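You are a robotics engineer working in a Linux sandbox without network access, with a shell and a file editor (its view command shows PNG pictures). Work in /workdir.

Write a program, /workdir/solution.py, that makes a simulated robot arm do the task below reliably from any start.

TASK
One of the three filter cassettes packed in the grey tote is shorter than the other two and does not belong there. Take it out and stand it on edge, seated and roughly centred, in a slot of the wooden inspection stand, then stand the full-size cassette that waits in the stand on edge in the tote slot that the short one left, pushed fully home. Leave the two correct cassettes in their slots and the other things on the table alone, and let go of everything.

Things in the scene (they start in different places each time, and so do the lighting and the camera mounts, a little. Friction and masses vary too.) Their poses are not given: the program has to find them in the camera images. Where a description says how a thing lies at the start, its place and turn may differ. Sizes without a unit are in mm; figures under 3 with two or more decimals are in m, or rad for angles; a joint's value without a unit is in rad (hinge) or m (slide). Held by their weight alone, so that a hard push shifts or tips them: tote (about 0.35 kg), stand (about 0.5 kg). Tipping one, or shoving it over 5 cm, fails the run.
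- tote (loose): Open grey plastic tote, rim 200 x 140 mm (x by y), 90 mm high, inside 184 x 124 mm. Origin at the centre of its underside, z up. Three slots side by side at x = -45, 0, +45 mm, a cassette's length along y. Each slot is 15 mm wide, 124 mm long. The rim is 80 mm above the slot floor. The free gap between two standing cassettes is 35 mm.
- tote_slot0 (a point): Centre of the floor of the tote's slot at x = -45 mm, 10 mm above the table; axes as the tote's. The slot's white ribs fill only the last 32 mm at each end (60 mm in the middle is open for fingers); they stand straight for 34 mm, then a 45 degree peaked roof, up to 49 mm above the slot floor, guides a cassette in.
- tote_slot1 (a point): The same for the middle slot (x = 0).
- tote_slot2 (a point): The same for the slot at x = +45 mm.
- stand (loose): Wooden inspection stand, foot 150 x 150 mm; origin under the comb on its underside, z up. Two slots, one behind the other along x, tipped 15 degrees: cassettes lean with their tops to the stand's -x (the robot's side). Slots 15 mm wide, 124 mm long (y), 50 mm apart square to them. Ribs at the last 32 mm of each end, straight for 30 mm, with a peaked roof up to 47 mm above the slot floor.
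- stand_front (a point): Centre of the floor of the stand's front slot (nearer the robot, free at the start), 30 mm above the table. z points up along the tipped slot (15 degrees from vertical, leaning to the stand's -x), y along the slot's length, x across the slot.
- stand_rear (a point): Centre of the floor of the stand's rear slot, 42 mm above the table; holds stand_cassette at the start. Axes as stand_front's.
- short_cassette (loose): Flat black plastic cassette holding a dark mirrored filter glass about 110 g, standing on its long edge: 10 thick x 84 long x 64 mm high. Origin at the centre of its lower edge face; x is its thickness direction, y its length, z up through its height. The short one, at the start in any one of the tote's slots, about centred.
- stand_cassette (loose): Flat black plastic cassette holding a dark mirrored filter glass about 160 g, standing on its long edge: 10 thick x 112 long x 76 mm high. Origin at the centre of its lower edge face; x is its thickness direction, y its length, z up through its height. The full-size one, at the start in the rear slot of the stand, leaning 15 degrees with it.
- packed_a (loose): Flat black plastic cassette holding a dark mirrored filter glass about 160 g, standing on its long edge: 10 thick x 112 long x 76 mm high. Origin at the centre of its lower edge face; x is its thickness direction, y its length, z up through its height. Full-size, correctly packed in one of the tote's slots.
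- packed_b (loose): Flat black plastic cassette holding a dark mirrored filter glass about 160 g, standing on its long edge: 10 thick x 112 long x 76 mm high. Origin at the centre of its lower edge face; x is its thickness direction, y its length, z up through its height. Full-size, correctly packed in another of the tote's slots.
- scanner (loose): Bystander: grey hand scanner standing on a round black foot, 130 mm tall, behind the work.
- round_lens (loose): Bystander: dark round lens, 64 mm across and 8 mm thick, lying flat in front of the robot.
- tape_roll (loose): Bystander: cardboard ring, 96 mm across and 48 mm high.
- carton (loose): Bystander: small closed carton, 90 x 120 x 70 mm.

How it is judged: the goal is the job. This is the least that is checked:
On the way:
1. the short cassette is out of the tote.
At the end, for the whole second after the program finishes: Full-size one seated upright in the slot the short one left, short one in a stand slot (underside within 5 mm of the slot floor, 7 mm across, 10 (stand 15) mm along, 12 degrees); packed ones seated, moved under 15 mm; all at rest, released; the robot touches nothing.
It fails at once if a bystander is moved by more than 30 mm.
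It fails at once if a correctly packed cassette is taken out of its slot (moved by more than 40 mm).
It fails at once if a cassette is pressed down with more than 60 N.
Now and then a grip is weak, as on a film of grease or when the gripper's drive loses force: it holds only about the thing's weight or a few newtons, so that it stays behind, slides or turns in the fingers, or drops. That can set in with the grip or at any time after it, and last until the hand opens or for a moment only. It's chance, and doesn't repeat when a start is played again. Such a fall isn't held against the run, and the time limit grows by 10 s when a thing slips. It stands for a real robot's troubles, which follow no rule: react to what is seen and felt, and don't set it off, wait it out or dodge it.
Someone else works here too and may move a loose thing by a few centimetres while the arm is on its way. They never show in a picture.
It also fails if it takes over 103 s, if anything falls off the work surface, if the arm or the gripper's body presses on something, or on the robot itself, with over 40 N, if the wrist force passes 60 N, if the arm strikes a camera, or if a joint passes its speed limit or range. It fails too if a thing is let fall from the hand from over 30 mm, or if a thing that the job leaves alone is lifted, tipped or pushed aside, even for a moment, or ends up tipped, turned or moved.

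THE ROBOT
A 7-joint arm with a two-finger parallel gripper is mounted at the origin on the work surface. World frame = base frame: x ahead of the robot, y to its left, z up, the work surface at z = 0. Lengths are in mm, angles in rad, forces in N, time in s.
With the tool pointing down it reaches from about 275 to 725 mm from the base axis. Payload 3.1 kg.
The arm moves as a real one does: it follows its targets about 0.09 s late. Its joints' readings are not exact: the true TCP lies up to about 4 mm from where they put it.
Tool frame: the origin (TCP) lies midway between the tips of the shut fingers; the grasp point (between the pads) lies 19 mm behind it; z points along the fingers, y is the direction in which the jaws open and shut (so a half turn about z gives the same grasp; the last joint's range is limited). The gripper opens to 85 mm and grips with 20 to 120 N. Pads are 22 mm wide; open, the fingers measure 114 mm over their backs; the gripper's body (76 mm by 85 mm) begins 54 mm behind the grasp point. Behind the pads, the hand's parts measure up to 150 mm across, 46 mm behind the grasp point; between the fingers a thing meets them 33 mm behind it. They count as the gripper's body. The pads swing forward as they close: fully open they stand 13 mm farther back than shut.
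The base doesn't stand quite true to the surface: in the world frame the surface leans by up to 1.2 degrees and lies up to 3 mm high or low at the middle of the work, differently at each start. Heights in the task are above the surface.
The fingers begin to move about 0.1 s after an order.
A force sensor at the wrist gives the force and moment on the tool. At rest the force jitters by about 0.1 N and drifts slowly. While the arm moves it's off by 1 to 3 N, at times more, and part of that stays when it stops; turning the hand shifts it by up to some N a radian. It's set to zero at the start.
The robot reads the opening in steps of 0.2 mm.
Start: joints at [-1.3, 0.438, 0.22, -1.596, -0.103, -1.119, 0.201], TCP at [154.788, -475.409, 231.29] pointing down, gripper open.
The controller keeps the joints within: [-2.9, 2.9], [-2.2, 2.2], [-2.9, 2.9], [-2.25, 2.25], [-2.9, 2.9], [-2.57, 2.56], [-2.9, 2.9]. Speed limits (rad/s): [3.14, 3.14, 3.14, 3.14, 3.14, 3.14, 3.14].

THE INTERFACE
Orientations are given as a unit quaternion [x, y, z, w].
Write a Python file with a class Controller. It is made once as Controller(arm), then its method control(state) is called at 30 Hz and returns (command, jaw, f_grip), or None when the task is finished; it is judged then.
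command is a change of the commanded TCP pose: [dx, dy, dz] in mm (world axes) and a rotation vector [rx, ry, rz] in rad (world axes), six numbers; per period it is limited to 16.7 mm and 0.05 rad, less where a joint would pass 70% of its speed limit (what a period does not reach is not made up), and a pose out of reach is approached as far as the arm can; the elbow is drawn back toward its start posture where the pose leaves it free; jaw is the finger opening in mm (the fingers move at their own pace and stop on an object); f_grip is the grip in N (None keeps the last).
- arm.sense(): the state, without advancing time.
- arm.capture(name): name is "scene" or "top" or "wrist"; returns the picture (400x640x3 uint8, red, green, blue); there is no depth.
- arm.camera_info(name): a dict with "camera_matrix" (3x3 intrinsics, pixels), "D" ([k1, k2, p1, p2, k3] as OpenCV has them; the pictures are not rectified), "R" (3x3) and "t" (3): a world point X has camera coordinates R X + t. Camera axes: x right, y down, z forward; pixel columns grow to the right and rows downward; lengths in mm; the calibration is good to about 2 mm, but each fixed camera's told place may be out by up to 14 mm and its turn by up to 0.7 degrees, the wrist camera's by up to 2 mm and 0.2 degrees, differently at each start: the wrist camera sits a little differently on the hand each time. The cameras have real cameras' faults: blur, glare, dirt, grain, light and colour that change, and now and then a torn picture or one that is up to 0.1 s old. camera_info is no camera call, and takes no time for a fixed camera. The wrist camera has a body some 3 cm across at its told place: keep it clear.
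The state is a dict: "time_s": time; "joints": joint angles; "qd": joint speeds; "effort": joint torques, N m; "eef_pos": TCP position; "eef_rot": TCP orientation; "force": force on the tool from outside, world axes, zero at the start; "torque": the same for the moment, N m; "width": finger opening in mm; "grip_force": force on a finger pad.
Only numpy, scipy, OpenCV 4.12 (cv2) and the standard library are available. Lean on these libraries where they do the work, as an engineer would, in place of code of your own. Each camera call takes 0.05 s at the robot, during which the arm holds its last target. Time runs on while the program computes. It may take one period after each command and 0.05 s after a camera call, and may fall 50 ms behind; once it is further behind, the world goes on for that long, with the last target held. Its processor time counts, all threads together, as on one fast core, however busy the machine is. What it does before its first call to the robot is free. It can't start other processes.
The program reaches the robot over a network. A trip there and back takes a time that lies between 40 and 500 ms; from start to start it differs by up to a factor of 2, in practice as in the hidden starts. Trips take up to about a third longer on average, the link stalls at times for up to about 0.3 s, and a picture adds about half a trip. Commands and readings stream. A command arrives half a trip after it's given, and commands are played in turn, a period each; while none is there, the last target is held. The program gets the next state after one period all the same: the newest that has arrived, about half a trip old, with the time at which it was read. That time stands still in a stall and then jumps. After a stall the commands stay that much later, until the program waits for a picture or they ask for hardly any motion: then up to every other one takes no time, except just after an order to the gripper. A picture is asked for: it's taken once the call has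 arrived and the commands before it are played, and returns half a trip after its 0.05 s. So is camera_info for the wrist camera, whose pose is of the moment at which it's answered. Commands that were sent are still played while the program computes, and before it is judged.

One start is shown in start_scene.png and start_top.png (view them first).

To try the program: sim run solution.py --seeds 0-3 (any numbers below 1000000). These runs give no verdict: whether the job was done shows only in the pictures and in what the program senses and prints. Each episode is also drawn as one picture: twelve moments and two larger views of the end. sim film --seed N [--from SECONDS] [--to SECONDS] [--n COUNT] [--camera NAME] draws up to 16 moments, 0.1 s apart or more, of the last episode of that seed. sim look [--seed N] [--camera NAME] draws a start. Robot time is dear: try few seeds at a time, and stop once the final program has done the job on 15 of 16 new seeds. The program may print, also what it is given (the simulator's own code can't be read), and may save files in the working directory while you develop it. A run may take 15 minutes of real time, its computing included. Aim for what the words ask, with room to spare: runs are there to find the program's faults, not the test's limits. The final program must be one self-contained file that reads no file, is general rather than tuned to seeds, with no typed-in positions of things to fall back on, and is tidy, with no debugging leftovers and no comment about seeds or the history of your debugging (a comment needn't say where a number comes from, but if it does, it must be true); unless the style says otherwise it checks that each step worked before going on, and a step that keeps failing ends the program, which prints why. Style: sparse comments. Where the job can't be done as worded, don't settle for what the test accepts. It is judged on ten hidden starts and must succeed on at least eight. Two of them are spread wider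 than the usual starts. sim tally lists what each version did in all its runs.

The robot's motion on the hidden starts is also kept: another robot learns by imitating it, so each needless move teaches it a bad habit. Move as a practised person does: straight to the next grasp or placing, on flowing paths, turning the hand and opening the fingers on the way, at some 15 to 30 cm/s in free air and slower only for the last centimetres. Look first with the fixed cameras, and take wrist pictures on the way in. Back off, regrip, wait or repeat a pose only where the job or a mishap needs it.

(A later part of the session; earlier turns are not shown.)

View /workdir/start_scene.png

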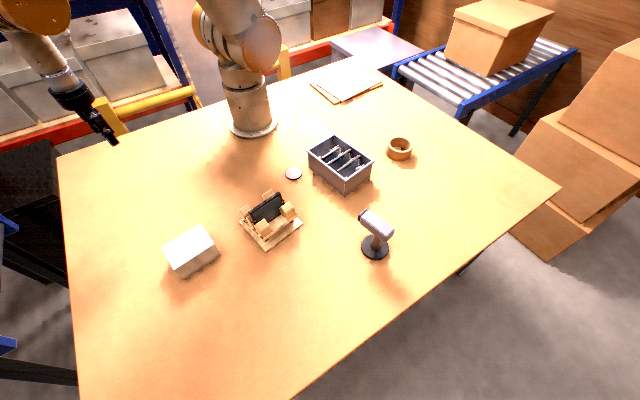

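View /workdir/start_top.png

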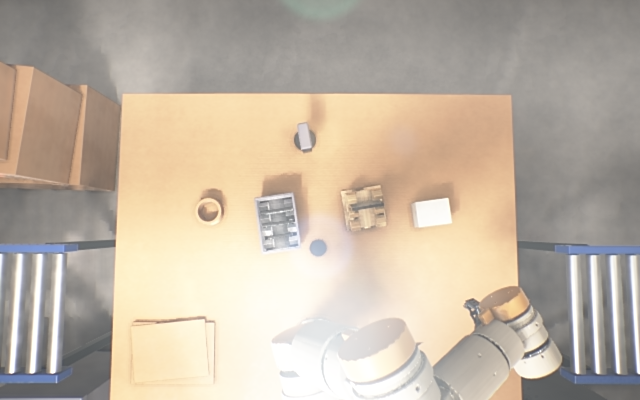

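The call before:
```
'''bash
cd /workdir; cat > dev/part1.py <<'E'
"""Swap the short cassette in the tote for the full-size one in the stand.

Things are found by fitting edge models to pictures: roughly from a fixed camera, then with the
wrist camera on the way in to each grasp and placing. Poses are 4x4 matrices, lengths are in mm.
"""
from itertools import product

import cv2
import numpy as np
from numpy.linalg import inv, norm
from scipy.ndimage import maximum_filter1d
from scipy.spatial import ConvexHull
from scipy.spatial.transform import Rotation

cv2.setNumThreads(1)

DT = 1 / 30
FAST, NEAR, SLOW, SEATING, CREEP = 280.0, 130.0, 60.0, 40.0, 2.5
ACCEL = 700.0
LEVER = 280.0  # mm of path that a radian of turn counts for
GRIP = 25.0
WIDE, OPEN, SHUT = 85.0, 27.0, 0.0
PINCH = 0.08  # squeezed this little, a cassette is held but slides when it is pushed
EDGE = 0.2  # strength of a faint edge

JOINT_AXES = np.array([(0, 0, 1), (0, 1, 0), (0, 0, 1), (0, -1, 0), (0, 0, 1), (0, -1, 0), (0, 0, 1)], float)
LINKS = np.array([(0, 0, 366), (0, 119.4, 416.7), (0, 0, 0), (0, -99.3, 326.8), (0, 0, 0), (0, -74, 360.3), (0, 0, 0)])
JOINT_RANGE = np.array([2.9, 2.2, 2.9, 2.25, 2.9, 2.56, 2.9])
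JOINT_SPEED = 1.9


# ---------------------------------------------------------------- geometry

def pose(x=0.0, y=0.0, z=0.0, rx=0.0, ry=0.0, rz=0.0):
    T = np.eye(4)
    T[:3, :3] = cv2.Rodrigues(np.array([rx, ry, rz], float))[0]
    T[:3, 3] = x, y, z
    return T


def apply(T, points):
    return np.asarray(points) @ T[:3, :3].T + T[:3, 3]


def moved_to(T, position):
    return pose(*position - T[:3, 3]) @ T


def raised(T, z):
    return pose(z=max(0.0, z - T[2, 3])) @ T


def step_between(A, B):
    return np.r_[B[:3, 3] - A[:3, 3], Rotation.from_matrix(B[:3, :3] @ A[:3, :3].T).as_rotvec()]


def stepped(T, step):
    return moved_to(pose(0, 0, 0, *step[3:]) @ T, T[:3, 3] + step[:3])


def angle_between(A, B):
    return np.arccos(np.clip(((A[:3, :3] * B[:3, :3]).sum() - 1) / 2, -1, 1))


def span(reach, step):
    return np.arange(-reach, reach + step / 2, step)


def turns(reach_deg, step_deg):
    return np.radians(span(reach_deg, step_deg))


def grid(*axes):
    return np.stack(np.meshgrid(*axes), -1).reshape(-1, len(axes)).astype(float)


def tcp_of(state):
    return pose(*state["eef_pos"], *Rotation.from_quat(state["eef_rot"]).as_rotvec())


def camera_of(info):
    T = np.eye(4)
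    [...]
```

View /workdir/pics/a.png

```text
     fallen [([554.0, 14.0, 2.0], 0.83), ([578.0, -7.0, 26.0], 0.42), ([581.0, 10.0, 37.0], 0.51), ([554.0, 12.0, 14.0], 0.68), ([563.0, 106.0, 124.0], 0.0)]
[553.75  14.47   1.64   5.81  89.3   -4.23] 0.8299701604020635 1.44557413
[array([ 535., -415.]), array([505., 385.]), array([385., -30.]), array([835.,  35.])] 0.2481743970000001
edge None
there is no room to stand the short cassette up again
1.086361283
     fallen [([351.0, -12.0, -0.0], 0.07), ([562.0, -61.0, 32.0], 0.83), ([562.0, -50.0, 47.0], 0.77), ([398.0, 1.0, 48.0], 0.27), ([518.0, 117.0, 73.0], 0.2)]
[561.71 -60.65  32.3   -0.01   0.2    0.07] 0.8336431858021299 1.2274545829999997
[array([ 535., -440.]), array([450., 345.]), array([370., -10.]), array([795., -20.])] 0.29572827199999985
edge [-0. -0. -1.]
0.3123195370000005
     fallen [([682.0, 128.0, 9.0], 0.09), ([526.0, 131.0, 34.0], 0.3), ([702.0, 233.0, 55.0], 0.04), ([682.0, 147.0, 32.0], 0.09), ([633.0, 159.0, 72.0], 0.78)]
[633.12 158.62  71.7   -1.33   0.05 -12.45] 0.7824466679655534 1.3845778270000002
[array([ 480., -410.]), array([475., 400.]), array([360.,  15.]), array([810.,  50.])] 0.2363585980000007
edge [-0.   -0.02 -1.  ]
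0.2518116610000005
     fallen [([465.0, -26.0, 6.0], 0.71), ([494.0, -52.0, 25.0], 0.36), ([473.0, -3.0, 35.0], 0.46), ([466.0, -29.0, 15.0], 0.72), ([506.0, 112.0, 79.0], 0.01)]
[466.31 -28.92  14.59  -4.92 102.85   3.62] 0.7218689697407805 1.4036489759999995
[array([ 435., -520.]), array([510., 415.]), array([360.,   5.]), array([725.,  25.])] 0.20274558800000086
edge None
there is no room to stand the short cassette up again
3.173811227
```

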